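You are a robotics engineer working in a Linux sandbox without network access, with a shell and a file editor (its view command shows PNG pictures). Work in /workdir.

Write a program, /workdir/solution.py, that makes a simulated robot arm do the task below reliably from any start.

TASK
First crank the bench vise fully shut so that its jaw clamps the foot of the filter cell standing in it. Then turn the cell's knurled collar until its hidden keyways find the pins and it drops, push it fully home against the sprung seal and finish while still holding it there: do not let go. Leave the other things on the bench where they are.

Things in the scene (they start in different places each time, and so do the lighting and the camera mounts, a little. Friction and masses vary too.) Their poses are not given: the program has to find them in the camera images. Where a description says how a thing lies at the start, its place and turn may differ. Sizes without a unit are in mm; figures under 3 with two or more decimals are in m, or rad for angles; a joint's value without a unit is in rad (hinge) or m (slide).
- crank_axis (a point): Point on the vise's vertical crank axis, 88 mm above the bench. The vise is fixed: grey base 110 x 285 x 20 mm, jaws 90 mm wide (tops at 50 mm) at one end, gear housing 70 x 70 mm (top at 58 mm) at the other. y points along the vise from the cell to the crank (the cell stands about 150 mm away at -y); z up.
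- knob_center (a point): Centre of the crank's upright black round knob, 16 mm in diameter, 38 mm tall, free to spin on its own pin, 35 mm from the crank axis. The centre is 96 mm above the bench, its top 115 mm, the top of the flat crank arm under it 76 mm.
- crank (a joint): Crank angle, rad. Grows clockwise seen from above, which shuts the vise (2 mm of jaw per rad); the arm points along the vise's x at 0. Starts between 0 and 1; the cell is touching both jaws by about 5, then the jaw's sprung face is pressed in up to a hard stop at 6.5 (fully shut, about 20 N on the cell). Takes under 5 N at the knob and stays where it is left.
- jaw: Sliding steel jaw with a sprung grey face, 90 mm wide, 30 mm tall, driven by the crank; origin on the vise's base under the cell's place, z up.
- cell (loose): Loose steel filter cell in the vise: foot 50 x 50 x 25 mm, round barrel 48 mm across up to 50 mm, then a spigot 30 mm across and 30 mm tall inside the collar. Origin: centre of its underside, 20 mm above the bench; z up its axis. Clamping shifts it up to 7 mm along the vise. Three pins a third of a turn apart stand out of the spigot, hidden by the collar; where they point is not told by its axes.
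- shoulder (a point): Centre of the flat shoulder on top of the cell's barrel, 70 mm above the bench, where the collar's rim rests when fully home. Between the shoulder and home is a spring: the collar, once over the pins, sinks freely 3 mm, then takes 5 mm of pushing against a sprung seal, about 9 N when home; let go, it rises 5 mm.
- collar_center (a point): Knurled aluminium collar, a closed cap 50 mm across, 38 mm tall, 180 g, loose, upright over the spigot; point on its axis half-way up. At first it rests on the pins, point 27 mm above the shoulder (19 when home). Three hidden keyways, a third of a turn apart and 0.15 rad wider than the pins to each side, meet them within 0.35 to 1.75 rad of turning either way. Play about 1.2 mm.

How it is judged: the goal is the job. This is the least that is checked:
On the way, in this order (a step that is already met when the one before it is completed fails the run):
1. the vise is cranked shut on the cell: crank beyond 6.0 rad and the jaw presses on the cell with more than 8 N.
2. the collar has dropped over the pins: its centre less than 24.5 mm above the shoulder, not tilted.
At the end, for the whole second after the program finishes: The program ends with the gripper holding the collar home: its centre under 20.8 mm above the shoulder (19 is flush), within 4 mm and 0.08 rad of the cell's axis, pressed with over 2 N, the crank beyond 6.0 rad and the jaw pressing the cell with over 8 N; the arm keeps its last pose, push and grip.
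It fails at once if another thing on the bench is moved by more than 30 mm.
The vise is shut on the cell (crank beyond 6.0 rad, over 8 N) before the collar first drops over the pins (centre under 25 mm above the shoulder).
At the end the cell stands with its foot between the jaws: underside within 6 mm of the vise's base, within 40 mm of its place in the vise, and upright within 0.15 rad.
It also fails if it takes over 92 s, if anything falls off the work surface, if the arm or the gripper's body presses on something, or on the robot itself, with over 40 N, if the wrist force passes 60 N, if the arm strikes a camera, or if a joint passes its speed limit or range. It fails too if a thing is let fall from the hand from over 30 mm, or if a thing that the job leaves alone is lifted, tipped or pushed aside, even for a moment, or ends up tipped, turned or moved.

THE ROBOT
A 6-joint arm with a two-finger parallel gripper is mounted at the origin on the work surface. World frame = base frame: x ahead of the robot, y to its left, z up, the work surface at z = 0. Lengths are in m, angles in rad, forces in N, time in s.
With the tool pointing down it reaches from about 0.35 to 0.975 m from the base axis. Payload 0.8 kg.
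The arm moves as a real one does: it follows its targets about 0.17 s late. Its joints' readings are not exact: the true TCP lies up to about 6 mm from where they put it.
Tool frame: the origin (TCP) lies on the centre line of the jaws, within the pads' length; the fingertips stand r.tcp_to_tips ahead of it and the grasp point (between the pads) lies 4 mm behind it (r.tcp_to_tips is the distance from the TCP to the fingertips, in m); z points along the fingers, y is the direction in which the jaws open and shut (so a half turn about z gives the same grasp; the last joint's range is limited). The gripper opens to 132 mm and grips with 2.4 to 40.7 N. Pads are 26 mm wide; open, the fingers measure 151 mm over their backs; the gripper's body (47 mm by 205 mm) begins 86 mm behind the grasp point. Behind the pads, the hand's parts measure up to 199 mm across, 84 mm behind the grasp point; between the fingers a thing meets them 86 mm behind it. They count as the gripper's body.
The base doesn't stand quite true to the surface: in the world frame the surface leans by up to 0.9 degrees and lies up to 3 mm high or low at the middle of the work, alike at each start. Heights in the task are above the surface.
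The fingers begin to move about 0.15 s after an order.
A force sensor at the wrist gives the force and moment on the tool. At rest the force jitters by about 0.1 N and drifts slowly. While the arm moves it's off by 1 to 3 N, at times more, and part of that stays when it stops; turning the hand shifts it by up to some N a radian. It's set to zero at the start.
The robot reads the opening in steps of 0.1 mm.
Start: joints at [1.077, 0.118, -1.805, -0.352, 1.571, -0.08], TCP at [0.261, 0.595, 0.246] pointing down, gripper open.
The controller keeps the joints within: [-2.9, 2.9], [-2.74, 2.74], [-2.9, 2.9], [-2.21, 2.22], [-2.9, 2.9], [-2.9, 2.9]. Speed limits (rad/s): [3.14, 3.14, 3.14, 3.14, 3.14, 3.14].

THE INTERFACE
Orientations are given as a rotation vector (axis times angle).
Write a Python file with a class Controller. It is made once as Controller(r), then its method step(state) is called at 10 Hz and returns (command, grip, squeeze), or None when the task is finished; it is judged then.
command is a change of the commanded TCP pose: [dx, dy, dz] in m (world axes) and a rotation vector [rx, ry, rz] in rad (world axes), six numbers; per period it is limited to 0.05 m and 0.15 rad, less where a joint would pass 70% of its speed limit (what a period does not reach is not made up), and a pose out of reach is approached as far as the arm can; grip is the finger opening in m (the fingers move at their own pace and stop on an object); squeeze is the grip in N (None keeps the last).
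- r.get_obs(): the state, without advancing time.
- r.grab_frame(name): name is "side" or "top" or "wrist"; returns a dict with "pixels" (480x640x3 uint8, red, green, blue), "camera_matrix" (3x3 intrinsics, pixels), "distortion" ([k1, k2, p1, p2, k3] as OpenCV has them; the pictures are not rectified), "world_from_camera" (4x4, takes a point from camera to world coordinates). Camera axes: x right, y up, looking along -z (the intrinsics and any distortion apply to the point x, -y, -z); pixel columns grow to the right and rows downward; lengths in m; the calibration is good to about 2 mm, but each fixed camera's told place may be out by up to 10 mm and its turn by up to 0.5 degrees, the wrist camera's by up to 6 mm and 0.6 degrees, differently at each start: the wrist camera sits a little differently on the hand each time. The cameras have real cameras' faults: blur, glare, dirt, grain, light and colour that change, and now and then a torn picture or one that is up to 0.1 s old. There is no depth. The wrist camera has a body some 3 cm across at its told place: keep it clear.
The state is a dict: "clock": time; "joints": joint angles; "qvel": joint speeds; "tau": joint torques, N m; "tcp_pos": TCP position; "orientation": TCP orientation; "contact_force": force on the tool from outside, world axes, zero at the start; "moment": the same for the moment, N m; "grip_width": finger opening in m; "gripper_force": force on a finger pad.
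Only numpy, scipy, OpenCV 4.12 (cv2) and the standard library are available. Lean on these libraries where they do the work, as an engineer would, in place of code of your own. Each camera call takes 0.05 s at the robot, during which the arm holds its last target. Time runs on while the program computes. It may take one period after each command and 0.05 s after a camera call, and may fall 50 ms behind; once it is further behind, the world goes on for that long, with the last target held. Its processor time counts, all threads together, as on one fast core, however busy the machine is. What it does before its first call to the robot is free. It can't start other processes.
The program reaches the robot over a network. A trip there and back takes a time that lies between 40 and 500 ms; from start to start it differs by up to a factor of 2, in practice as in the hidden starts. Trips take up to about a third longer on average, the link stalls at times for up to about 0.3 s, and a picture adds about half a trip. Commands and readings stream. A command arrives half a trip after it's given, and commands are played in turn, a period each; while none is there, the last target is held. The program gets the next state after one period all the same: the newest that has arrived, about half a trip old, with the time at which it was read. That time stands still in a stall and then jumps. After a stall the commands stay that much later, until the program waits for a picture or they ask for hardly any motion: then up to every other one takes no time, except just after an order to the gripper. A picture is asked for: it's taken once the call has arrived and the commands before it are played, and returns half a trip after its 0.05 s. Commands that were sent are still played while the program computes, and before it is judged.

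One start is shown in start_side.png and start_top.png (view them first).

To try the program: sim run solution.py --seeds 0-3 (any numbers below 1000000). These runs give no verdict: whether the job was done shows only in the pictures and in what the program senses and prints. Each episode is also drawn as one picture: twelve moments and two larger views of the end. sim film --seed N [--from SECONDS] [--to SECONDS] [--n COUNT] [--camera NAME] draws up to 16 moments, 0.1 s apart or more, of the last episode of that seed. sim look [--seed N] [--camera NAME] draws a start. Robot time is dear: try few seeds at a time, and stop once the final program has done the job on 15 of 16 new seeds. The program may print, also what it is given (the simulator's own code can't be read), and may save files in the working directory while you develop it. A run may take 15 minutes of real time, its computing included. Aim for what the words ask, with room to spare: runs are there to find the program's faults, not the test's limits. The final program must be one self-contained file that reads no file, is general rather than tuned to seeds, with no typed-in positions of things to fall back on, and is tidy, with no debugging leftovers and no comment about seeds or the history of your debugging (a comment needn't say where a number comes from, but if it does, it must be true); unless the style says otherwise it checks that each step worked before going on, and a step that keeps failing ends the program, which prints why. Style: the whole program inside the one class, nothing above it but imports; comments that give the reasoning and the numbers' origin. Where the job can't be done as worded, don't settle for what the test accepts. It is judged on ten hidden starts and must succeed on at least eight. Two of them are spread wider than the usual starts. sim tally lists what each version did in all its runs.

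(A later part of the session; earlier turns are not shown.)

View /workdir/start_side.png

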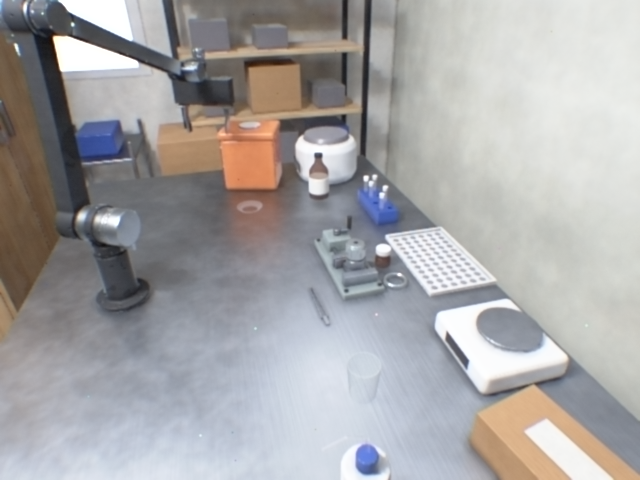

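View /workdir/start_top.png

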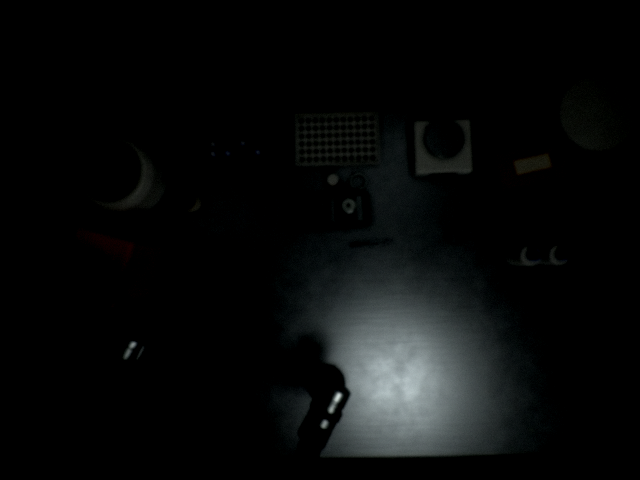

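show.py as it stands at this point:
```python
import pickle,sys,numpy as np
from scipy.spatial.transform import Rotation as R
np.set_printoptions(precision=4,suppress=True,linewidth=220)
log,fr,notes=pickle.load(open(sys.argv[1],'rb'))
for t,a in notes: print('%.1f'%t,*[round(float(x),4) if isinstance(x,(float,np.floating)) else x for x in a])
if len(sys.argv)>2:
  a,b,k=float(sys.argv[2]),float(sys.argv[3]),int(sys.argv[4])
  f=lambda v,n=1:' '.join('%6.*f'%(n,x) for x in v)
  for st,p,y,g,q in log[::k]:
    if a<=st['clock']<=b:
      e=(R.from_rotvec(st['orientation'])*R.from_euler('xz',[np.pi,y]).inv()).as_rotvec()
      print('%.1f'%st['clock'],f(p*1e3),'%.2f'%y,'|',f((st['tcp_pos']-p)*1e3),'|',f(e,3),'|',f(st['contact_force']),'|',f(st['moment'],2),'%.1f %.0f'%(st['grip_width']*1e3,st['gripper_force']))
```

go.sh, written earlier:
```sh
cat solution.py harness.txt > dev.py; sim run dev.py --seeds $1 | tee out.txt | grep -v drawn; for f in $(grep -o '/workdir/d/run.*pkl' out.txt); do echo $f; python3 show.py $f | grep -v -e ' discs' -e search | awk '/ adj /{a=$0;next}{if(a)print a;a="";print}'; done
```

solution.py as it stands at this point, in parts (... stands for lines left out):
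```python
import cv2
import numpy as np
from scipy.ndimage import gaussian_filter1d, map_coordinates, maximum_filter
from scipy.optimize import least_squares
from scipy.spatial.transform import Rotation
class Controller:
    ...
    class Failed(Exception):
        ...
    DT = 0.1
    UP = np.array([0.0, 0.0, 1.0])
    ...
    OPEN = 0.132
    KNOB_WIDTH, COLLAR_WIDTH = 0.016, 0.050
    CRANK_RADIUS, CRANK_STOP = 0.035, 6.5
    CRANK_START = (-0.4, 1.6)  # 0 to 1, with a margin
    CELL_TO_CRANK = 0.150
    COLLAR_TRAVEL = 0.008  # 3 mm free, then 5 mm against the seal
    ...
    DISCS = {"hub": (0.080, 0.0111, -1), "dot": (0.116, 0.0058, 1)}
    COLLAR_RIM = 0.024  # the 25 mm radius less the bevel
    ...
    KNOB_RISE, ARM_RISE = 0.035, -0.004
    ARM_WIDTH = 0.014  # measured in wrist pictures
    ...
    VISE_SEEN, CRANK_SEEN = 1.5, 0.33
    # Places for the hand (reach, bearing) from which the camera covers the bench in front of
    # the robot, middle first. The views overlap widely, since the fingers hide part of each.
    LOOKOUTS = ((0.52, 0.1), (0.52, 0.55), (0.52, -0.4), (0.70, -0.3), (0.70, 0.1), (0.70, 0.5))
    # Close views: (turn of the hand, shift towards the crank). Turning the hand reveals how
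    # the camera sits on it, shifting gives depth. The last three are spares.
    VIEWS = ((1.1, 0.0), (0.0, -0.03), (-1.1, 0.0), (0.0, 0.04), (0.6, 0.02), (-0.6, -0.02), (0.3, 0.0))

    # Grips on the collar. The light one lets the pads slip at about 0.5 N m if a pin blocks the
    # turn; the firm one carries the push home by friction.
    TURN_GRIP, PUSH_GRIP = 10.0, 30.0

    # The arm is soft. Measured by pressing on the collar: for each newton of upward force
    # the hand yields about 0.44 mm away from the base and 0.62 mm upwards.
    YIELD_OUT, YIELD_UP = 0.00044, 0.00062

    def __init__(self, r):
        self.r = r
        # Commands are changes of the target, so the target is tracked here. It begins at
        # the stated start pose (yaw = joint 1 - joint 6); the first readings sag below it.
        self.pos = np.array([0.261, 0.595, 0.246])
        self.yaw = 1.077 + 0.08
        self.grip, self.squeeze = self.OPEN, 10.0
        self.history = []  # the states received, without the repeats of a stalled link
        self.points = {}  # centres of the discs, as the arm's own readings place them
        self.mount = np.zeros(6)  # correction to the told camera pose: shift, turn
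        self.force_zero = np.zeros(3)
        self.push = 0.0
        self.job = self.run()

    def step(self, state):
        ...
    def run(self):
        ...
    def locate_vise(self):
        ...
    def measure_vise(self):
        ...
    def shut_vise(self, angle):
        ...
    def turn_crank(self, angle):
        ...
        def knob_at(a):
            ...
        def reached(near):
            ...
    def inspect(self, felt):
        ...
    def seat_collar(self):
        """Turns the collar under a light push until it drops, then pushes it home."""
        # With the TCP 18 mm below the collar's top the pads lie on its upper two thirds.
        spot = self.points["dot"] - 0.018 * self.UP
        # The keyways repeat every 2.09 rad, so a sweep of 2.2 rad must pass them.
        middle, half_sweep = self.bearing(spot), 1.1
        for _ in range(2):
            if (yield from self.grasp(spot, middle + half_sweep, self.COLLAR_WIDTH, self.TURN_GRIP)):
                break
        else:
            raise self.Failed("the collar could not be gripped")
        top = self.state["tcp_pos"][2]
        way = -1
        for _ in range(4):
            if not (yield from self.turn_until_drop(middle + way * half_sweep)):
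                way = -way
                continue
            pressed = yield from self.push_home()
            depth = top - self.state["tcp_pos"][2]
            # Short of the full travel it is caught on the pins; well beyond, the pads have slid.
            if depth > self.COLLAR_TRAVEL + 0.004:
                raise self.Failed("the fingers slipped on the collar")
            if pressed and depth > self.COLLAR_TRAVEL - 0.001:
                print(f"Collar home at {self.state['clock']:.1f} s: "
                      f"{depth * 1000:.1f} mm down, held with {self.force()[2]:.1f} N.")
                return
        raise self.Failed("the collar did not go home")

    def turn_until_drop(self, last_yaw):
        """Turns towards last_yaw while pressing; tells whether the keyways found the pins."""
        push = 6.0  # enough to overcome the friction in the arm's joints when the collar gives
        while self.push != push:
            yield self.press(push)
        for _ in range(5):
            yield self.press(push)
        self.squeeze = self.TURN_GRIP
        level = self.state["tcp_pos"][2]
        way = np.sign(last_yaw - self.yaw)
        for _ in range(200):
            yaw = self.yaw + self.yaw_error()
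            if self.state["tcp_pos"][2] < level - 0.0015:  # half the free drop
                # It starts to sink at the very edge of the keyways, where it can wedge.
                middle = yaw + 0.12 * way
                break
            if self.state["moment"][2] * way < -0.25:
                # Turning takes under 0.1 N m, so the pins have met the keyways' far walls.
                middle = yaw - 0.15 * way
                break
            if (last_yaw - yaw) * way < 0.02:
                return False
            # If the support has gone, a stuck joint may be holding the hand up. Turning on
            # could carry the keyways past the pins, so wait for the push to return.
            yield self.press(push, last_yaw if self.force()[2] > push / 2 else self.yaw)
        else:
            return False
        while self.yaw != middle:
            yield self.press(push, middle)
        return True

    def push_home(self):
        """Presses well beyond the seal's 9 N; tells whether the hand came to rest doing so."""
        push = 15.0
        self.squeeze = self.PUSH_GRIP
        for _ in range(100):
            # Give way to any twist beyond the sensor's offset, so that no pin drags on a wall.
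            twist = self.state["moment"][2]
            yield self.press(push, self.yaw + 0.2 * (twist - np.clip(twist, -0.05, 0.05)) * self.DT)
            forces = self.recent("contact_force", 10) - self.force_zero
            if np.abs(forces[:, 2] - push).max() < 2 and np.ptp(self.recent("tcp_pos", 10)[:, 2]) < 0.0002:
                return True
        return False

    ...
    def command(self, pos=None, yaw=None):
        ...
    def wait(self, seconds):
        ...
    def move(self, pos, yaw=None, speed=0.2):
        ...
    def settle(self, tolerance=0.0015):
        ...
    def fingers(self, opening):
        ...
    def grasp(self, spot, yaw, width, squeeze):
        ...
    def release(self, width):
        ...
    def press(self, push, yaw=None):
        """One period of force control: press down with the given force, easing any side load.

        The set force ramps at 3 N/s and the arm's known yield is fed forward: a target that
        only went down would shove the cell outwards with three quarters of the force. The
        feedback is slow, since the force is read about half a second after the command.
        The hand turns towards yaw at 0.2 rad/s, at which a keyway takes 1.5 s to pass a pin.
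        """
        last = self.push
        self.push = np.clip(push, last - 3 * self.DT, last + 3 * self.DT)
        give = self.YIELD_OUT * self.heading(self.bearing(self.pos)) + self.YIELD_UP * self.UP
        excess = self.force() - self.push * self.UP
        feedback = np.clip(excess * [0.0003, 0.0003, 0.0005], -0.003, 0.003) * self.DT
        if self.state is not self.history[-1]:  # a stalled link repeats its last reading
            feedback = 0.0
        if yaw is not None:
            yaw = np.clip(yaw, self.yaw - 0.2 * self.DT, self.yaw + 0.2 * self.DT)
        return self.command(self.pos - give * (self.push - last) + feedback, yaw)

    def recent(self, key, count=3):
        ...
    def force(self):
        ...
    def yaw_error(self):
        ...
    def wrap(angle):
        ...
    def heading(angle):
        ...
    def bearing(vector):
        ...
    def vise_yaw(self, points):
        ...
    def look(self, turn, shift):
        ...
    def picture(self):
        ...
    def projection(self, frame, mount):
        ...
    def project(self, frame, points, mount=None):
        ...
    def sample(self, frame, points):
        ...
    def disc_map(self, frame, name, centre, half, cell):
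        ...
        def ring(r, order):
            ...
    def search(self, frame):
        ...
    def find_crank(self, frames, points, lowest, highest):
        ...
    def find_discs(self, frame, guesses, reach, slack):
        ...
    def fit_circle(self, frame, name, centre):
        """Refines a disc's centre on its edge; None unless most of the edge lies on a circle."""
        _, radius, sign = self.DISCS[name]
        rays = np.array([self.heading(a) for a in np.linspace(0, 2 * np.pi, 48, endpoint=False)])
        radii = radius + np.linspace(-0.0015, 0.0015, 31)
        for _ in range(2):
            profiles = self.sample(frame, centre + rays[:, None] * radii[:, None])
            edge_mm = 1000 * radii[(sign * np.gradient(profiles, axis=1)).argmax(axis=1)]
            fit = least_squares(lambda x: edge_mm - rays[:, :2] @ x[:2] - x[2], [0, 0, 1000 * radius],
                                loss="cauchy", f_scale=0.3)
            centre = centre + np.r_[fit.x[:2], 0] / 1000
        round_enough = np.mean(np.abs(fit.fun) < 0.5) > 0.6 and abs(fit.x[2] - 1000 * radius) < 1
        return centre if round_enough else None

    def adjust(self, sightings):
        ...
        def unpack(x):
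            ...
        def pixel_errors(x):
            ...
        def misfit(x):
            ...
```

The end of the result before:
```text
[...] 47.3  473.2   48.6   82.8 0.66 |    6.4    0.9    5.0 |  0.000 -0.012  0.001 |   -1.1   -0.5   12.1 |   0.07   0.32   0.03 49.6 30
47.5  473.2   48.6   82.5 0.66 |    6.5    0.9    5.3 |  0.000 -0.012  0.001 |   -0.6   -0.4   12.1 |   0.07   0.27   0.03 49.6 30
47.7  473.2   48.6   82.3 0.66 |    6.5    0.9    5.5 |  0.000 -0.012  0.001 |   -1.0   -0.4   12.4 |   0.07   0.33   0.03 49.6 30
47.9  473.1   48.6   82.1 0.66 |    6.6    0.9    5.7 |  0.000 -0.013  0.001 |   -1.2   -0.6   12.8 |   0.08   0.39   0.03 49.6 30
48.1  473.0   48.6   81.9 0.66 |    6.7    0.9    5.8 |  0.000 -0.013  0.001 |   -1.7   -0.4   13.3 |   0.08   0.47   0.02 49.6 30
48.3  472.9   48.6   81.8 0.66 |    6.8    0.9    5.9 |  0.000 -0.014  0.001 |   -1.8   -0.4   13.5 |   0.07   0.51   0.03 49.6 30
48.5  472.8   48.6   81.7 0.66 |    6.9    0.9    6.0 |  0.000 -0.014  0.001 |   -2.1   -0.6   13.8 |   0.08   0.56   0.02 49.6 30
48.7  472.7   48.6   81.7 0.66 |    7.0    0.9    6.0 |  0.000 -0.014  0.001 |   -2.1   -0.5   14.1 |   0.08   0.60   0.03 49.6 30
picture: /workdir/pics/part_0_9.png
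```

```bash
cd /workdir; cat > diag.txt <<'E'
_B2=Controller
class Controller(_B2):
    def grasp(s,*a):
        ok=yield from super().grasp(*a)
        if a[2]>.03: s.picture()
        return ok
    def turn_until_drop(s,a):
        b=yield from super().turn_until_drop(a); s.picture(); return b
    def push_home(s):
        b=yield from super().push_home(); s.picture()
        s.note('diag')
        for ax in ([1,0,0],[0,1,0]):
          for sg,n in ((1,15),(-1,30),(1,15)):
            for i in range(n):
                c,g,q=s.press(15.); c[3:]+=np.array(ax)*sg*.004
                yield c,g,q
        for i in range(10): yield s.press(15.)
        s.picture()
        raise s.Failed('diag')
E
cat solution.py harness.txt diag.txt > dev2.py; sim run dev2.py --seeds 9 | tee out.txt; f=$(grep -o '/workdir/d/run.*pkl' out.txt); python3 show.py $f 47 80 3 | tail -65; python3 - $f <<'E'
import pickle,sys,cv2,numpy as np
log,fr,notes=pickle.load(open(sys.argv[1],'rb'))
ims=[cv2.resize(f['pixels'][170:400,200:420,::-1],None,fx=4,fy=4,interpolation=cv2.INTER_CUBIC) for f,t in fr[-5:-1]]
cv2.imwrite('m0.png',np.vstack([np.hstack(ims[:2]),np.hstack(ims[2:])]))
E
```

View /workdir/m0.png

```text
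seed 9: ran (65.66 s, 0.16 s of it while the program computed)
  peaks (forces smoothed over 0.04 s; joint_speed as a share of its limit): {'wrist_N': 19.29, 'joint_speed': 0.45}
  printed:
    Vise shut at 34.0 s: crank at 6.52 rad.
    Gave up at 64.0 s: diag.
    /workdir/d/run_1799216098593.pkl
seed 9 drawn, picture: /workdir/pics/film_19_9.png
1 run
11.3 angle 0.75 0.5786
14.8 grasp True 0.0157 [0.0004 0.0003 0.0005] [-0.1258  0.1831  0.1085]
32.6 crank 0.75 6.54
34.0 discs {'dot': array([-0.1, -2.3])}
34.0 angle 6.52 0.5854
38.0 grasp True 0.0495 [ 0.0003 -0.      0.0005] [ 0.2777 -0.0695 -0.1605]
47.4 drop True -1.0872
50.9 home True [-4.1381  1.8851 15.5847] [0.444  0.8068 0.0333]
50.9 diag
47.1  471.4 -186.0   94.9 -0.33 |    0.5    1.0    1.0 | -0.001 -0.000  0.068 |    0.7   -1.5    3.5 |  -0.09  -0.29  -0.06 49.5 10
47.4  471.4 -186.0   94.3 -0.36 |    0.4    0.8    0.9 | -0.001  0.001  0.046 |    0.8   -1.6    2.9 |  -0.14  -0.34   0.02 49.5 10
47.9  471.1 -185.9   93.3 -0.36 |    0.7    0.6    1.4 | -0.000  0.001  0.003 |   -0.3   -1.2    3.6 |  -0.08  -0.16   0.04 49.2 30
48.2  470.7 -185.8   92.2 -0.36 |    1.2    0.4    1.9 | -0.001  0.001  0.002 |   -1.6   -0.6    4.3 |   0.05   0.10   0.03 49.2 30
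48.5  470.2 -185.6   91.1 -0.36 |    1.7    0.2    2.3 | -0.001 -0.002  0.001 |   -1.6   -0.6    5.1 |   0.05   0.12   0.04 49.2 30
48.8  469.7 -185.4   90.1 -0.36 |    2.3    0.0    3.1 | -0.002 -0.003  0.001 |   -2.9    0.1    7.4 |   0.21   0.40   0.03 49.2 30
49.1  469.0 -185.2   89.4 -0.36 |    3.0   -0.2    3.7 | -0.002 -0.005  0.001 |   -3.8    0.6    9.4 |   0.31   0.61   0.03 49.2 30
49.4  468.3 -184.9   88.6 -0.36 |    3.7   -0.5    4.4 | -0.003 -0.007  0.001 |   -4.1    0.7   10.3 |   0.35   0.67   0.03 49.2 30
49.7  467.6 -184.6   88.0 -0.36 |    4.5   -0.8    5.1 | -0.004 -0.009  0.001 |   -4.5    1.0   11.5 |   0.40   0.77   0.04 49.2 30
50.0  466.9 -184.3   87.3 -0.36 |    5.2   -1.1    5.7 | -0.005 -0.010  0.001 |   -4.9    1.0   12.8 |   0.46   0.84   0.04 49.2 30
50.3  466.1 -184.0   86.8 -0.36 |    6.0   -1.5    6.2 | -0.006 -0.012  0.001 |   -4.3    0.8   13.2 |   0.43   0.76   0.04 49.2 30
50.6  465.5 -183.8   86.3 -0.36 |    6.7   -1.8    6.6 | -0.006 -0.014  0.001 |   -4.4    1.1   14.4 |   0.43   0.76   0.04 49.2 30
50.9  465.2 -183.6   86.4 -0.36 |    7.1   -1.9    6.5 | -0.007 -0.016  0.001 |   -4.6    1.2   15.2 |   0.44   0.81   0.03 49.2 30
51.3  464.8 -183.5   86.5 -0.36 |    7.4   -2.1    6.4 | -0.004 -0.017  0.001 |   -3.8    0.8   14.9 |   0.36   0.67   0.05 49.2 30
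51.6  464.6 -183.3   86.6 -0.36 |    7.7   -2.2    6.2 |  0.006 -0.020  0.001 |   -3.2    0.7   15.3 |   0.31   0.57   0.07 49.2 30
51.9  464.4 -183.2   86.6 -0.36 |    7.9   -2.3    6.1 |  0.016 -0.024  0.001 |   -2.0    0.6   14.7 |   0.20   0.37   0.05 49.2 30
52.2  464.4 -183.2   86.5 -0.36 |    7.9   -2.2    6.3 |  0.029 -0.025  0.001 |   -0.5   -0.3   13.7 |   0.06   0.07   0.03 49.2 30
52.5  464.4 -183.2   86.3 -0.36 |    7.8   -2.1    6.6 |  0.041 -0.026  0.001 |    0.0   -0.7   12.7 |   0.02  -0.04   0.04 49.2 30
52.8  464.5 -183.2   85.9 -0.36 |    7.8   -2.0    7.0 |  0.046 -0.026  0.001 |    0.1   -0.6   12.5 |   0.01  -0.07   0.04 49.2 30
53.1  464.4 -183.1   85.7 -0.36 |    7.9   -2.3    7.3 |  0.043 -0.026 -0.009 |   -1.3    0.7   12.7 |   0.30   0.17   0.04 49.2 30
53.4  464.4 -183.0   85.2 -0.36 |    7.9   -2.5    7.7 |  0.033 -0.024 -0.014 |   -0.4    0.1   10.9 |   0.23  -0.03   0.01 49.2 30
53.7  464.3 -182.9   84.8 -0.36 |    7.9   -2.7    8.0 |  0.021 -0.024 -0.015 |   -1.6    0.4   12.4 |   0.32   0.19   0.01 49.2 30
54.0  464.2 -182.8   84.6 -0.36 |    8.1   -2.9    8.1 |  0.008 -0.024 -0.015 |   -2.1    0.4   14.0 |   0.41   0.39   0.02 49.2 30
54.3  464.0 -182.7   84.6 -0.36 |    8.3   -3.1    8.1 | -0.004 -0.024 -0.015 |   -2.7    1.0   14.5 |   0.42   0.40   0.02 49.2 30
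54.6  463.8 -182.5   84.6 -0.36 |    8.5   -3.4    8.1 | -0.017 -0.025 -0.015 |   -3.1    1.0   15.1 |   0.46   0.48   0.02 49.2 30
54.9  463.5 -182.4   84.7 -0.36 |    8.8   -3.6    8.0 | -0.030 -0.026 -0.015 |   -3.4    0.9   15.4 |   0.47   0.54   0.03 49.2 30
55.2  463.3 -182.2   84.8 -0.36 |    9.1   -3.8    8.0 | -0.043 -0.027 -0.014 |   -3.5    1.0   15.2 |   0.46   0.52   0.02 49.2 30
55.5  463.0 -182.1   84.8 -0.36 |    9.4   -4.0    8.2 | -0.056 -0.029 -0.011 |   -3.2    0.6   14.7 |   0.40   0.43   0.02 49.2 30
55.8  462.9 -182.0   84.7 -0.36 |    9.6   -4.2    8.5 | -0.062 -0.030 -0.010 |   -2.3    0.2   13.7 |   0.32   0.30   0.01 49.2 30
56.1  462.8 -182.0   84.5 -0.36 |    9.6   -4.1    8.7 | -0.059 -0.029 -0.008 |   -0.3   -1.1   13.0 |  -0.03  -0.08   0.03 49.2 30
56.4  462.9 -182.1   84.3 -0.36 |    9.4   -4.0    8.8 | -0.048 -0.031 -0.002 |    1.0   -1.9   13.1 |  -0.17  -0.33   0.04 49.2 30
56.7  463.1 -182.2   84.0 -0.36 |    9.3   -3.7    8.9 | -0.036 -0.031 -0.001 |    1.3   -1.8   12.5 |  -0.19  -0.41   0.05 49.2 30
57.0  463.2 -182.3   83.6 -0.36 |    9.1   -3.5    9.2 | -0.024 -0.031 -0.001 |    1.9   -2.2   11.7 |  -0.22  -0.47   0.05 49.2 30
57.3  463.5 -182.5   83.0 -0.36 |    8.8   -3.2    9.8 | -0.015 -0.028 -0.001 |    2.7   -2.9    9.5 |  -0.33  -0.74   0.02 49.2 30
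57.6  463.6 -182.6   82.6 -0.36 |    8.7   -3.2    9.9 | -0.011 -0.020 -0.001 |    0.5   -1.2   12.3 |  -0.03  -0.23   0.03 49.2 30
57.9  463.6 -182.5   82.6 -0.36 |    8.8   -3.3    9.5 | -0.007 -0.011 -0.003 |   -1.9    0.4   15.4 |   0.30   0.20   0.03 49.2 30
58.2  463.4 -182.4   82.8 -0.36 |    8.9   -3.4    9.2 | -0.006 -0.001 -0.004 |   -2.2    0.5   15.3 |   0.36   0.25   0.02 49.2 30
58.5  463.4 -182.4   82.8 -0.36 |    8.9   -3.4    9.1 | -0.006  0.011 -0.005 |   -1.0   -0.1   14.2 |   0.24   0.03   0.02 49.2 30
58.8  463.4 -182.3   82.7 -0.36 |    8.8   -3.4    9.2 | -0.005  0.021 -0.005 |   -0.4   -0.6   13.5 |   0.20  -0.07   0.03 49.2 30
59.1  463.3 -182.3   82.5 -0.36 |    9.0   -3.5    9.3 | -0.006  0.020 -0.005 |   -2.7    0.5   14.3 |   0.44   0.41   0.02 49.2 30
59.4  462.9 -182.1   82.9 -0.36 |    9.5   -3.7    8.8 | -0.009  0.014 -0.002 |   -5.8    1.0   18.7 |   0.63   1.03   0.03 49.2 30
59.7  462.5 -182.0   83.4 -0.36 |   10.1   -3.9    8.3 | -0.012  0.002  0.000 |   -4.6    0.7   17.3 |   0.46   0.82   0.05 49.2 30
60.0  462.3 -181.9   83.5 -0.36 |   10.3   -3.9    8.5 | -0.013 -0.013 -0.000 |   -2.2    0.1   14.2 |   0.22   0.37   0.03 49.2 30
60.3  462.3 -181.9   83.2 -0.36 |   10.4   -3.9    9.1 | -0.013 -0.025 -0.001 |   -0.5   -1.0   12.3 |   0.05   0.04   0.03 49.2 30
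60.6  462.3 -182.0   82.9 -0.36 |   10.5   -3.9    9.5 | -0.013 -0.036 -0.000 |   -0.7   -0.7   13.0 |   0.05   0.04   0.02 49.2 30
60.9  462.2 -181.9   82.8 -0.36 |   10.7   -3.9    9.8 | -0.013 -0.051  0.000 |   -1.7   -0.3   14.0 |   0.13   0.18   0.04 49.2 30
61.2  462.1 -181.9   82.8 -0.36 |   10.9   -4.0   10.0 | -0.014 -0.063  0.000 |   -1.7   -0.2   14.3 |   0.15   0.25   0.04 49.2 30
61.5  462.0 -181.9   82.7 -0.36 |   11.1   -4.0   10.2 | -0.014 -0.076  0.000 |   -1.5   -0.4   14.6 |   0.13   0.18   0.03 49.2 30
61.8  461.9 -181.8   82.7 -0.36 |   11.3   -4.0   10.5 | -0.014 -0.088  0.000 |   -1.0   -0.5   14.2 |   0.09   0.08   0.03 49.2 30
62.1  462.0 -181.9   82.6 -0.36 |   11.2   -4.0   10.6 | -0.013 -0.087  0.000 |    1.1   -1.1   14.0 |  -0.09  -0.31   0.02 49.2 30
62.4  462.2 -181.9   82.3 -0.36 |   10.7   -3.8   10.9 | -0.008 -0.078 -0.002 |    3.1   -2.0   11.7 |  -0.19  -0.76   0.01 49.2 30
62.7  462.6 -182.1   81.7 -0.36 |    9.8   -3.6   11.3 | -0.007 -0.066 -0.003 |    4.0   -2.1    9.6 |  -0.24  -0.96   0.02 49.2 30
63.0  462.8 -182.1   81.2 -0.36 |    9.6   -3.6   11.4 | -0.007 -0.054 -0.005 |    1.1   -0.8   12.4 |   0.00  -0.45   0.03 49.2 30
63.3  462.8 -182.1   81.2 -0.36 |    9.8   -3.8   11.0 | -0.008 -0.041 -0.007 |   -1.5    0.3   16.0 |   0.29   0.12   0.03 49.2 30
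63.6  462.7 -181.9   81.6 -0.36 |   10.0   -3.9   10.6 | -0.008 -0.039 -0.008 |   -2.2    0.6   16.7 |   0.34   0.24   0.04 49.2 30
63.9  462.6 -181.8   81.9 -0.36 |   10.1   -4.0   10.3 | -0.008 -0.038 -0.008 |   -1.7    0.4   16.5 |   0.28   0.17   0.03 49.2 30
```

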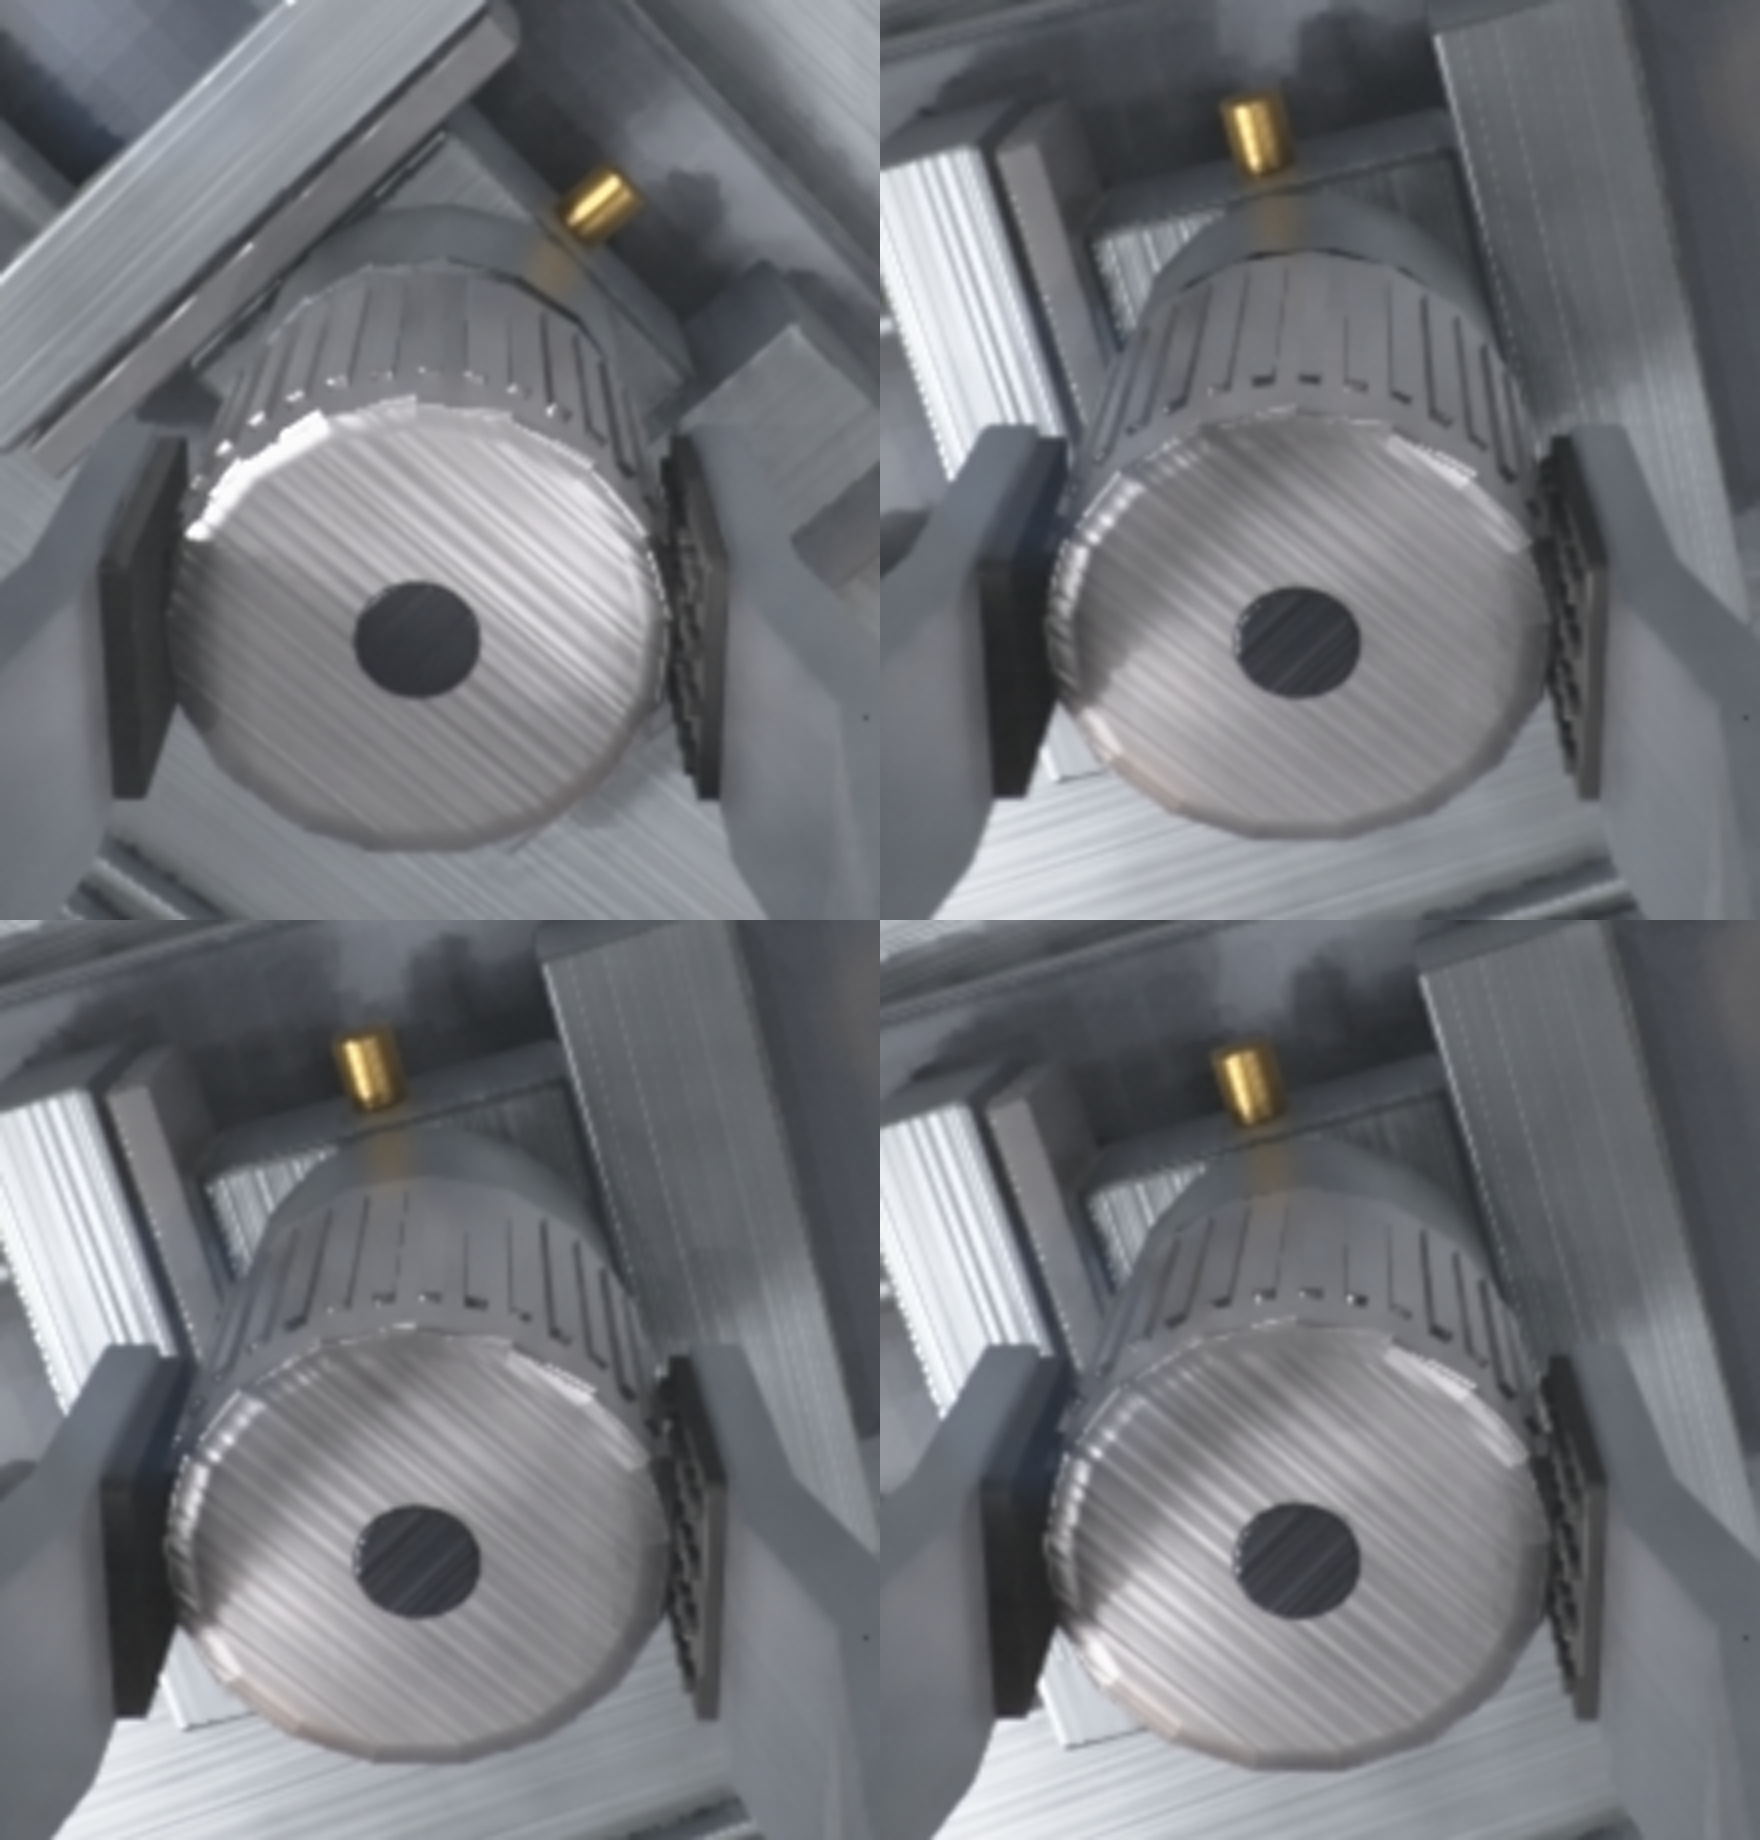

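```bash
cd /workdir; python3 - <<'E'
s=open('solution.py').read()
def rep(a,b):
    global s
    assert s.count(a)==1,a
    s=s.replace(a,b)
def between(a,b,new):
    global s
    i=s.index(a);j=s.index(b,i);s=s[:i]+new+s[j:]
between("    # Grips on the collar.","    # The arm is soft.","")
rep("        self.squeeze = self.TURN_GRIP\n","")
rep("        self.squeeze = self.PUSH_GRIP\n","")
rep('''        for _ in range(2):
            if (yield from self.grasp(spot, middle + half_sweep, self.COLLAR_WIDTH, self.TURN_GRIP)):''','''        # The grip is firm: in a light one the collar tips as it drops and lands on one edge.
        for _ in range(2):
            if (yield from self.grasp(spot, middle + half_sweep, self.COLLAR_WIDTH, 35.0)):''')
rep('''        top = self.state["tcp_pos"][2]
''','''        self.gripped_at = self.state["tcp_pos"]
''')
rep("depth = top - self.state[\"tcp_pos\"][2]","depth = (self.gripped_at - self.state[\"tcp_pos\"])[2]")
rep('''        self.push = 0.0
''','''        self.push = 0.0  # the force set for pressing on the collar
        self.gripped_at = None  # where the hand took hold of the collar
''')
rep('''        feedback = np.clip(excess * [0.0003, 0.0003, 0.0005], -0.003, 0.003) * self.DT
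''','''        drift = (self.state["tcp_pos"] - self.gripped_at) * [1, 1, 0]
        speed = excess * [0.0003, 0.0003, 0.0005] - 0.7 * drift
        feedback = np.clip(speed, -0.003, 0.003) * self.DT
''')
rep("press down with the given force, easing any side load","press down on the collar, staying on its axis")
open('solution.py','w').write(s)
E
bash go.sh 9,11,6,3; cat > asp.py <<'E'
import pickle,sys,cv2,numpy as np
ims=[cv2.resize(pickle.load(open(f,'rb'))[1][-1][0]['pixels'][190:410,200:420,::-1],None,fx=3,fy=3,interpolation=cv2.INTER_CUBIC) for f in sys.argv[1:]]
while len(ims)%2: ims.append(ims[0]*0)
cv2.imwrite('m0.png',np.vstack([np.hstack(ims[i:i+2]) for i in range(0,len(ims),2)]))
E
python3 show.py $(grep -o '/workdir/d/run.*pkl' out.txt | head -1) 38 70 3 | grep '|'
```

```text
seed 9: ran (55.86 s, 0.16 s of it while the program computed)
  peaks (forces smoothed over 0.04 s; joint_speed as a share of its limit): {'wrist_N': 17.85, 'joint_speed': 0.45}
  printed:
    Vise shut at 34.0 s: crank at 6.52 rad.
    Collar home at 54.4 s: 7.6 mm down, held with 13.5 N.
    /workdir/d/run_1799216196574.pkl
seed 11: ran (52.12 s, 0.19 s of it while the program computed)
  peaks (forces smoothed over 0.04 s; joint_speed as a share of its limit): {'wrist_N': 19.3, 'joint_speed': 0.45}
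  printed:
    Vise shut at 32.6 s: crank at 6.52 rad.
    Collar home at 50.6 s: 7.4 mm down, held with 13.4 N.
    /workdir/d/run_1799216193677.pkl
seed 6: ran (52.69 s, 0.14 s of it while the program computed)
  peaks (forces smoothed over 0.04 s; joint_speed as a share of its limit): {'wrist_N': 20.31, 'joint_speed': 0.45}
  printed:
    Vise shut at 30.5 s: crank at 6.52 rad.
    Collar home at 51.2 s: 7.9 mm down, held with 13.8 N.
    /workdir/d/run_1799216196888.pkl
seed 3: ran (56.16 s, 0.2 s of it while the program computed)
  peaks (forces smoothed over 0.04 s; joint_speed as a share of its limit): {'wrist_N': 15.12, 'joint_speed': 0.45}
  printed:
    Vise shut at 35.1 s: crank at 6.48 rad.
    Collar home at 54.6 s: 7.9 mm down, held with 14.6 N.
    /workdir/d/run_1799216197969.pkl
4 run
/workdir/d/run_1799216196574.pkl
11.3 adj 8 8 [-0.0011  0.0001  0.0004 -0.0045  0.0018  0.0032] [ 0.4826 -0.0328  0.0792  0.4741 -0.1803  0.1168]
11.3 angle 0.75 0.5786
14.8 grasp True 0.0157 [0.0004 0.0003 0.0005] [-0.1258  0.1831  0.1085]
32.6 crank 0.75 6.54
34.0 angle 6.52 0.5854
38.0 grasp True 0.0492 [ 0.0003 -0.      0.0005] [ 0.1982 -0.0272 -0.0749]
47.4 drop True -1.1286
54.4 home True [-0.2571 -0.5321 13.5333] [0.0102 0.0846 0.0412]
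/workdir/d/run_1799216193677.pkl
11.4 adj 8 8 [-0.0002  0.0039  0.0027  0.0013  0.0053  0.0051] [ 0.4953  0.0316  0.0762  0.4406 -0.1094  0.114 ]
11.4 angle 0.17 0.7223
14.9 grasp True 0.0157 [0.0004 0.0004 0.0005] [-0.0373  0.3166  0.3223]
31.2 crank 0.17 6.517
32.6 angle 6.517 0.7501
36.5 grasp True 0.0491 [0.0004 0.0002 0.0005] [-0.0492 -0.1486 -0.0891]
44.2 drop True -0.8098
50.6 home True [ 0.9667 -0.4666 13.3632] [-0.0742 -0.0375  0.0062]
/workdir/d/run_1799216196888.pkl
11.1 adj 8 8 [-0.0003  0.0008  0.     -0.0007 -0.0001  0.0009] [ 0.4847  0.1097  0.0805  0.485  -0.039   0.1178]
11.1 angle 0.99 0.6068
14.5 grasp True 0.0157 [0.0003 0.0004 0.0005] [-0.0654  0.3022  0.1791]
29.2 crank 0.99 6.5077
30.5 angle 6.5177 0.7164
34.6 grasp True 0.0495 [0.0004 0.0002 0.0005] [ 0.2398  0.1525 -0.2282]
46.3 drop True -1.4956
51.2 home True [ 0.0597 -0.1873 13.7688] [0.0869 0.231  0.0555]
/workdir/d/run_1799216197969.pkl
11.3 adj 8 8 [ 0.0008  0.0004 -0.     -0.0012 -0.0027  0.0034] [ 0.5387 -0.0529  0.0803  0.5704 -0.1991  0.1172]
11.3 angle 0.09 0.7132
14.8 grasp True 0.0157 [0.0004 0.0002 0.0005] [-0.304   0.1699  0.0351]
33.9 crank 0.09 6.5021
35.1 angle 6.4821 0.6678
39.2 grasp True 0.0497 [ 0.0003 -0.      0.0005] [0.1607 0.1131 0.0086]
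50.4 drop True -1.4474
54.6 home True [-2.3062  0.6855 14.6462] [ 0.1717  0.5007 -0.0126]
38.2  473.5 -185.9   98.2 0.73 |    0.7   -0.2    1.1 | -0.000 -0.000 -0.000 |   -0.4   -0.7   -0.4 |  -0.03   0.03  -0.00 49.2 35
38.5  473.1 -185.7   97.5 0.73 |    1.1   -0.4    1.8 | -0.001 -0.001 -0.000 |   -0.8   -0.6    0.6 |  -0.00   0.11   0.02 49.2 35
38.9  472.7 -185.5   96.9 0.73 |    1.7   -0.6    2.2 | -0.001 -0.002 -0.000 |   -1.1   -0.3    2.5 |   0.04   0.18  -0.00 49.2 35
39.1  472.2 -185.3   96.5 0.73 |    2.1   -0.8    2.6 | -0.002 -0.004 -0.000 |   -1.2   -0.1    4.4 |   0.07   0.24   0.00 49.2 35
39.4  471.7 -185.1   96.1 0.73 |    2.6   -1.0    2.8 | -0.003 -0.005 -0.000 |   -1.3   -0.2    5.7 |   0.07   0.24   0.01 49.2 35
39.7  471.2 -184.9   95.8 0.73 |    3.1   -1.2    3.1 | -0.003 -0.006 -0.000 |   -1.5   -0.1    6.6 |   0.11   0.28   0.00 49.2 35
40.0  470.9 -184.7   95.7 0.73 |    3.5   -1.4    3.2 | -0.004 -0.007 -0.000 |   -1.6    0.0    7.4 |   0.12   0.31   0.01 49.2 35
40.3  470.7 -184.7   96.0 0.73 |    3.6   -1.4    2.8 | -0.004 -0.008 -0.000 |   -1.9   -0.1    8.0 |   0.12   0.33   0.01 49.2 35
40.6  470.6 -184.6   96.4 0.71 |    3.8   -1.5    2.4 | -0.004 -0.008  0.020 |   -1.7   -0.0    8.2 |   0.11   0.34   0.01 49.2 35
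40.9  470.4 -184.5   96.7 0.65 |    3.9   -1.7    2.1 | -0.005 -0.008  0.069 |   -1.2   -0.3    7.4 |   0.06   0.22   0.04 49.2 35
41.2  470.4 -184.4   97.0 0.59 |    3.8   -2.2    1.9 | -0.006 -0.007  0.075 |   -0.9   -0.9    7.2 |   0.02   0.11   0.03 49.2 35
41.5  470.4 -184.3   97.2 0.53 |    3.7   -2.5    1.7 | -0.007 -0.006  0.076 |   -0.8   -0.5    7.5 |  -0.01   0.13   0.04 49.2 35
41.8  470.4 -184.2   97.5 0.47 |    3.5   -2.6    1.5 | -0.006 -0.006  0.076 |   -0.4   -1.0    7.0 |  -0.02   0.06   0.03 49.2 35
42.1  470.4 -184.0   97.6 0.41 |    3.2   -2.6    1.3 | -0.006 -0.005  0.075 |   -1.2   -0.7    6.8 |  -0.00   0.09   0.04 49.2 35
42.4  470.5 -183.9   97.7 0.35 |    3.0   -2.5    1.1 | -0.005 -0.005  0.075 |   -0.9   -0.7    6.7 |   0.01   0.10   0.03 49.2 35
42.7  470.6 -183.9   97.9 0.29 |    2.9   -2.4    1.0 | -0.005 -0.005  0.075 |   -1.2   -1.2    6.3 |   0.00   0.08   0.04 49.2 35
43.0  470.7 -183.8   98.0 0.23 |    2.7   -2.3    0.9 | -0.004 -0.005  0.075 |   -1.1   -0.6    6.2 |   0.02   0.09   0.04 49.2 35
43.3  470.8 -183.8   98.1 0.17 |    2.6   -2.2    0.8 | -0.004 -0.005  0.075 |   -1.0   -0.4    6.6 |   0.00   0.07   0.05 49.2 35
43.6  470.9 -183.8   98.2 0.11 |    2.6   -2.1    0.7 | -0.003 -0.005  0.075 |   -1.3   -1.1    6.5 |   0.00   0.08   0.04 49.2 35
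43.9  471.0 -183.9   98.4 0.05 |    2.5   -2.0    0.5 | -0.003 -0.005  0.074 |   -1.2   -1.0    6.5 |  -0.00   0.08   0.05 49.2 35
44.2  471.1 -184.0   98.5 -0.01 |    2.4   -1.8    0.4 | -0.002 -0.005  0.074 |   -1.1   -1.1    6.6 |  -0.00   0.06   0.05 49.2 35
44.5  471.2 -184.1   98.7 -0.07 |    2.3   -1.6    0.2 | -0.002 -0.005  0.073 |   -1.2   -1.2    7.2 |  -0.01   0.06   0.05 49.2 35
44.8  471.2 -184.2   98.8 -0.13 |    2.3   -1.3    0.1 | -0.001 -0.005  0.074 |   -1.0   -1.2    6.5 |  -0.02   0.04   0.04 49.2 35
45.1  471.3 -184.4   99.0 -0.19 |    2.1   -0.9   -0.3 |  0.000 -0.005  0.076 |   -1.6   -1.2    6.8 |   0.02   0.13   0.04 49.2 35
45.4  471.4 -184.6   99.1 -0.25 |    1.7   -0.5   -0.7 |  0.004 -0.006  0.060 |   -0.7   -1.6    4.9 |  -0.11  -0.15   0.00 49.2 35
45.7  472.0 -185.1   98.5 -0.27 |    0.9    0.2    0.2 |  0.005 -0.004  0.034 |    4.1   -3.8    0.4 |  -0.54  -1.06   0.04 49.2 35
46.0  472.7 -185.6   97.6 -0.27 |    0.1    0.8    0.9 |  0.004 -0.004  0.007 |    4.2   -3.8   -0.1 |  -0.56  -1.09   0.01 49.2 35
46.3  473.4 -186.1   96.8 -0.27 |   -0.6    1.3    1.7 |  0.004 -0.004  0.006 |    3.7   -3.6    0.0 |  -0.53  -1.01   0.01 49.2 35
46.6  474.0 -186.6   96.1 -0.27 |   -1.3    1.4    1.6 |  0.003 -0.003 -0.007 |    2.8   -2.9    1.3 |  -0.41  -0.83   0.02 49.2 35
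46.9  474.6 -186.8   95.5 -0.33 |   -1.6    0.6    0.7 |  0.001  0.001  0.053 |    1.4   -2.7    2.8 |  -0.31  -0.55  -0.12 49.2 35
47.2  474.9 -186.9   95.1 -0.39 |   -1.7    0.8   -0.4 |  0.001  0.005  0.076 |    0.2   -2.2    2.9 |  -0.18  -0.24   0.02 49.2 35
47.5  474.7 -186.9   94.3 -0.40 |   -1.6    1.0   -0.5 |  0.001  0.006  0.032 |   -2.4   -1.1    3.9 |   0.06   0.22   0.04 49.2 35
47.9  474.2 -186.6   93.3 -0.40 |   -0.9    0.7   -0.0 |  0.001  0.006  0.004 |   -4.5    0.4    3.9 |   0.25   0.58   0.05 49.2 35
48.1  473.5 -186.3   92.1 -0.40 |    1.1   -0.1    1.8 | -0.001  0.001  0.001 |   -3.6    0.1    3.2 |   0.17   0.44   0.03 49.2 35
48.4  472.7 -186.0   90.8 -0.40 |    2.5   -0.7    3.3 | -0.002 -0.001  0.001 |   -4.0    0.0    3.4 |   0.21   0.53   0.04 49.2 35
48.8  471.7 -185.6   89.4 -0.40 |    3.5   -1.1    4.2 | -0.003 -0.003  0.001 |   -5.1    0.5    4.0 |   0.33   0.73   0.02 49.2 35
49.0  470.9 -185.3   87.9 -0.40 |    4.3   -1.3    5.1 | -0.003 -0.008  0.000 |   -2.1   -1.0    5.0 |   0.06   0.23   0.02 49.2 35
49.4  470.2 -185.1   86.5 -0.40 |    4.9   -1.5    5.9 | -0.003 -0.011 -0.001 |   -1.0   -1.4    5.6 |  -0.04  -0.02   0.02 49.2 35
49.6  469.6 -184.9   85.0 -0.40 |    5.6   -1.7    6.7 | -0.003 -0.013 -0.001 |   -1.1   -1.3    6.1 |  -0.02  -0.00   0.03 49.2 35
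49.9  468.8 -184.6   83.9 -0.40 |    6.5   -2.1    7.7 | -0.004 -0.016 -0.001 |   -4.1    0.1   11.1 |   0.30   0.64   0.03 49.2 35
50.2  467.7 -184.2   83.2 -0.40 |    7.5   -2.5    8.4 | -0.005 -0.018 -0.001 |   -5.6    0.7   13.4 |   0.43   0.89   0.04 49.2 35
50.5  466.9 -183.9   83.0 -0.40 |    8.4   -2.8    8.5 | -0.006 -0.021 -0.000 |   -6.2    1.0   15.4 |   0.51   1.02   0.05 49.2 35
50.8  466.1 -183.6   83.3 -0.40 |    9.2   -3.1    8.2 | -0.006 -0.022 -0.000 |   -6.2    1.1   16.8 |   0.52   1.04   0.05 49.2 35
51.1  465.5 -183.3   83.6 -0.40 |    9.8   -3.4    8.0 | -0.006 -0.023 -0.000 |   -4.2    0.2   15.2 |   0.32   0.68   0.06 49.2 35
51.4  465.1 -183.2   83.3 -0.40 |   10.1   -3.4    8.3 | -0.007 -0.026 -0.001 |   -1.5   -1.0   12.2 |   0.07   0.19   0.04 49.2 35
51.7  464.8 -183.1   82.9 -0.40 |   10.4   -3.5    8.7 | -0.007 -0.028 -0.001 |   -1.3   -1.3   11.9 |   0.04   0.16   0.04 49.2 35
52.0  464.5 -183.0   82.5 -0.40 |   10.8   -3.6    9.1 | -0.008 -0.029 -0.001 |   -1.7   -1.0   12.5 |   0.09   0.25   0.04 49.2 35
52.3  464.1 -182.9   82.3 -0.40 |   11.1   -3.7    9.3 | -0.008 -0.030 -0.000 |   -2.0   -0.8   13.0 |   0.12   0.30   0.04 49.2 35
52.6  463.8 -182.8   82.0 -0.40 |   11.5   -3.9    9.6 | -0.009 -0.032 -0.000 |   -2.0   -0.9   12.9 |   0.12   0.30   0.04 49.2 35
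52.9  463.4 -182.7   81.8 -0.40 |   11.8   -4.0    9.9 | -0.009 -0.033 -0.000 |   -1.5   -1.0   12.8 |   0.08   0.21   0.03 49.2 35
53.2  463.2 -182.6   81.5 -0.40 |   12.1   -4.0   10.2 | -0.009 -0.034 -0.000 |   -1.0   -1.2   12.5 |   0.02   0.14   0.03 49.2 35
53.5  462.9 -182.5   81.2 -0.40 |   12.3   -4.1   10.5 | -0.009 -0.035 -0.001 |   -1.0   -1.1   12.7 |   0.03   0.14   0.03 49.2 35
53.9  462.6 -182.4   80.9 -0.40 |   12.6   -4.2   10.8 | -0.009 -0.036 -0.000 |   -0.9   -1.2   13.0 |   0.02   0.12   0.03 49.2 35
54.1  462.4 -182.4   80.7 -0.40 |   12.9   -4.3   11.0 | -0.010 -0.036 -0.000 |   -0.7   -1.3   13.0 |   0.00   0.09   0.04 49.2 35
```

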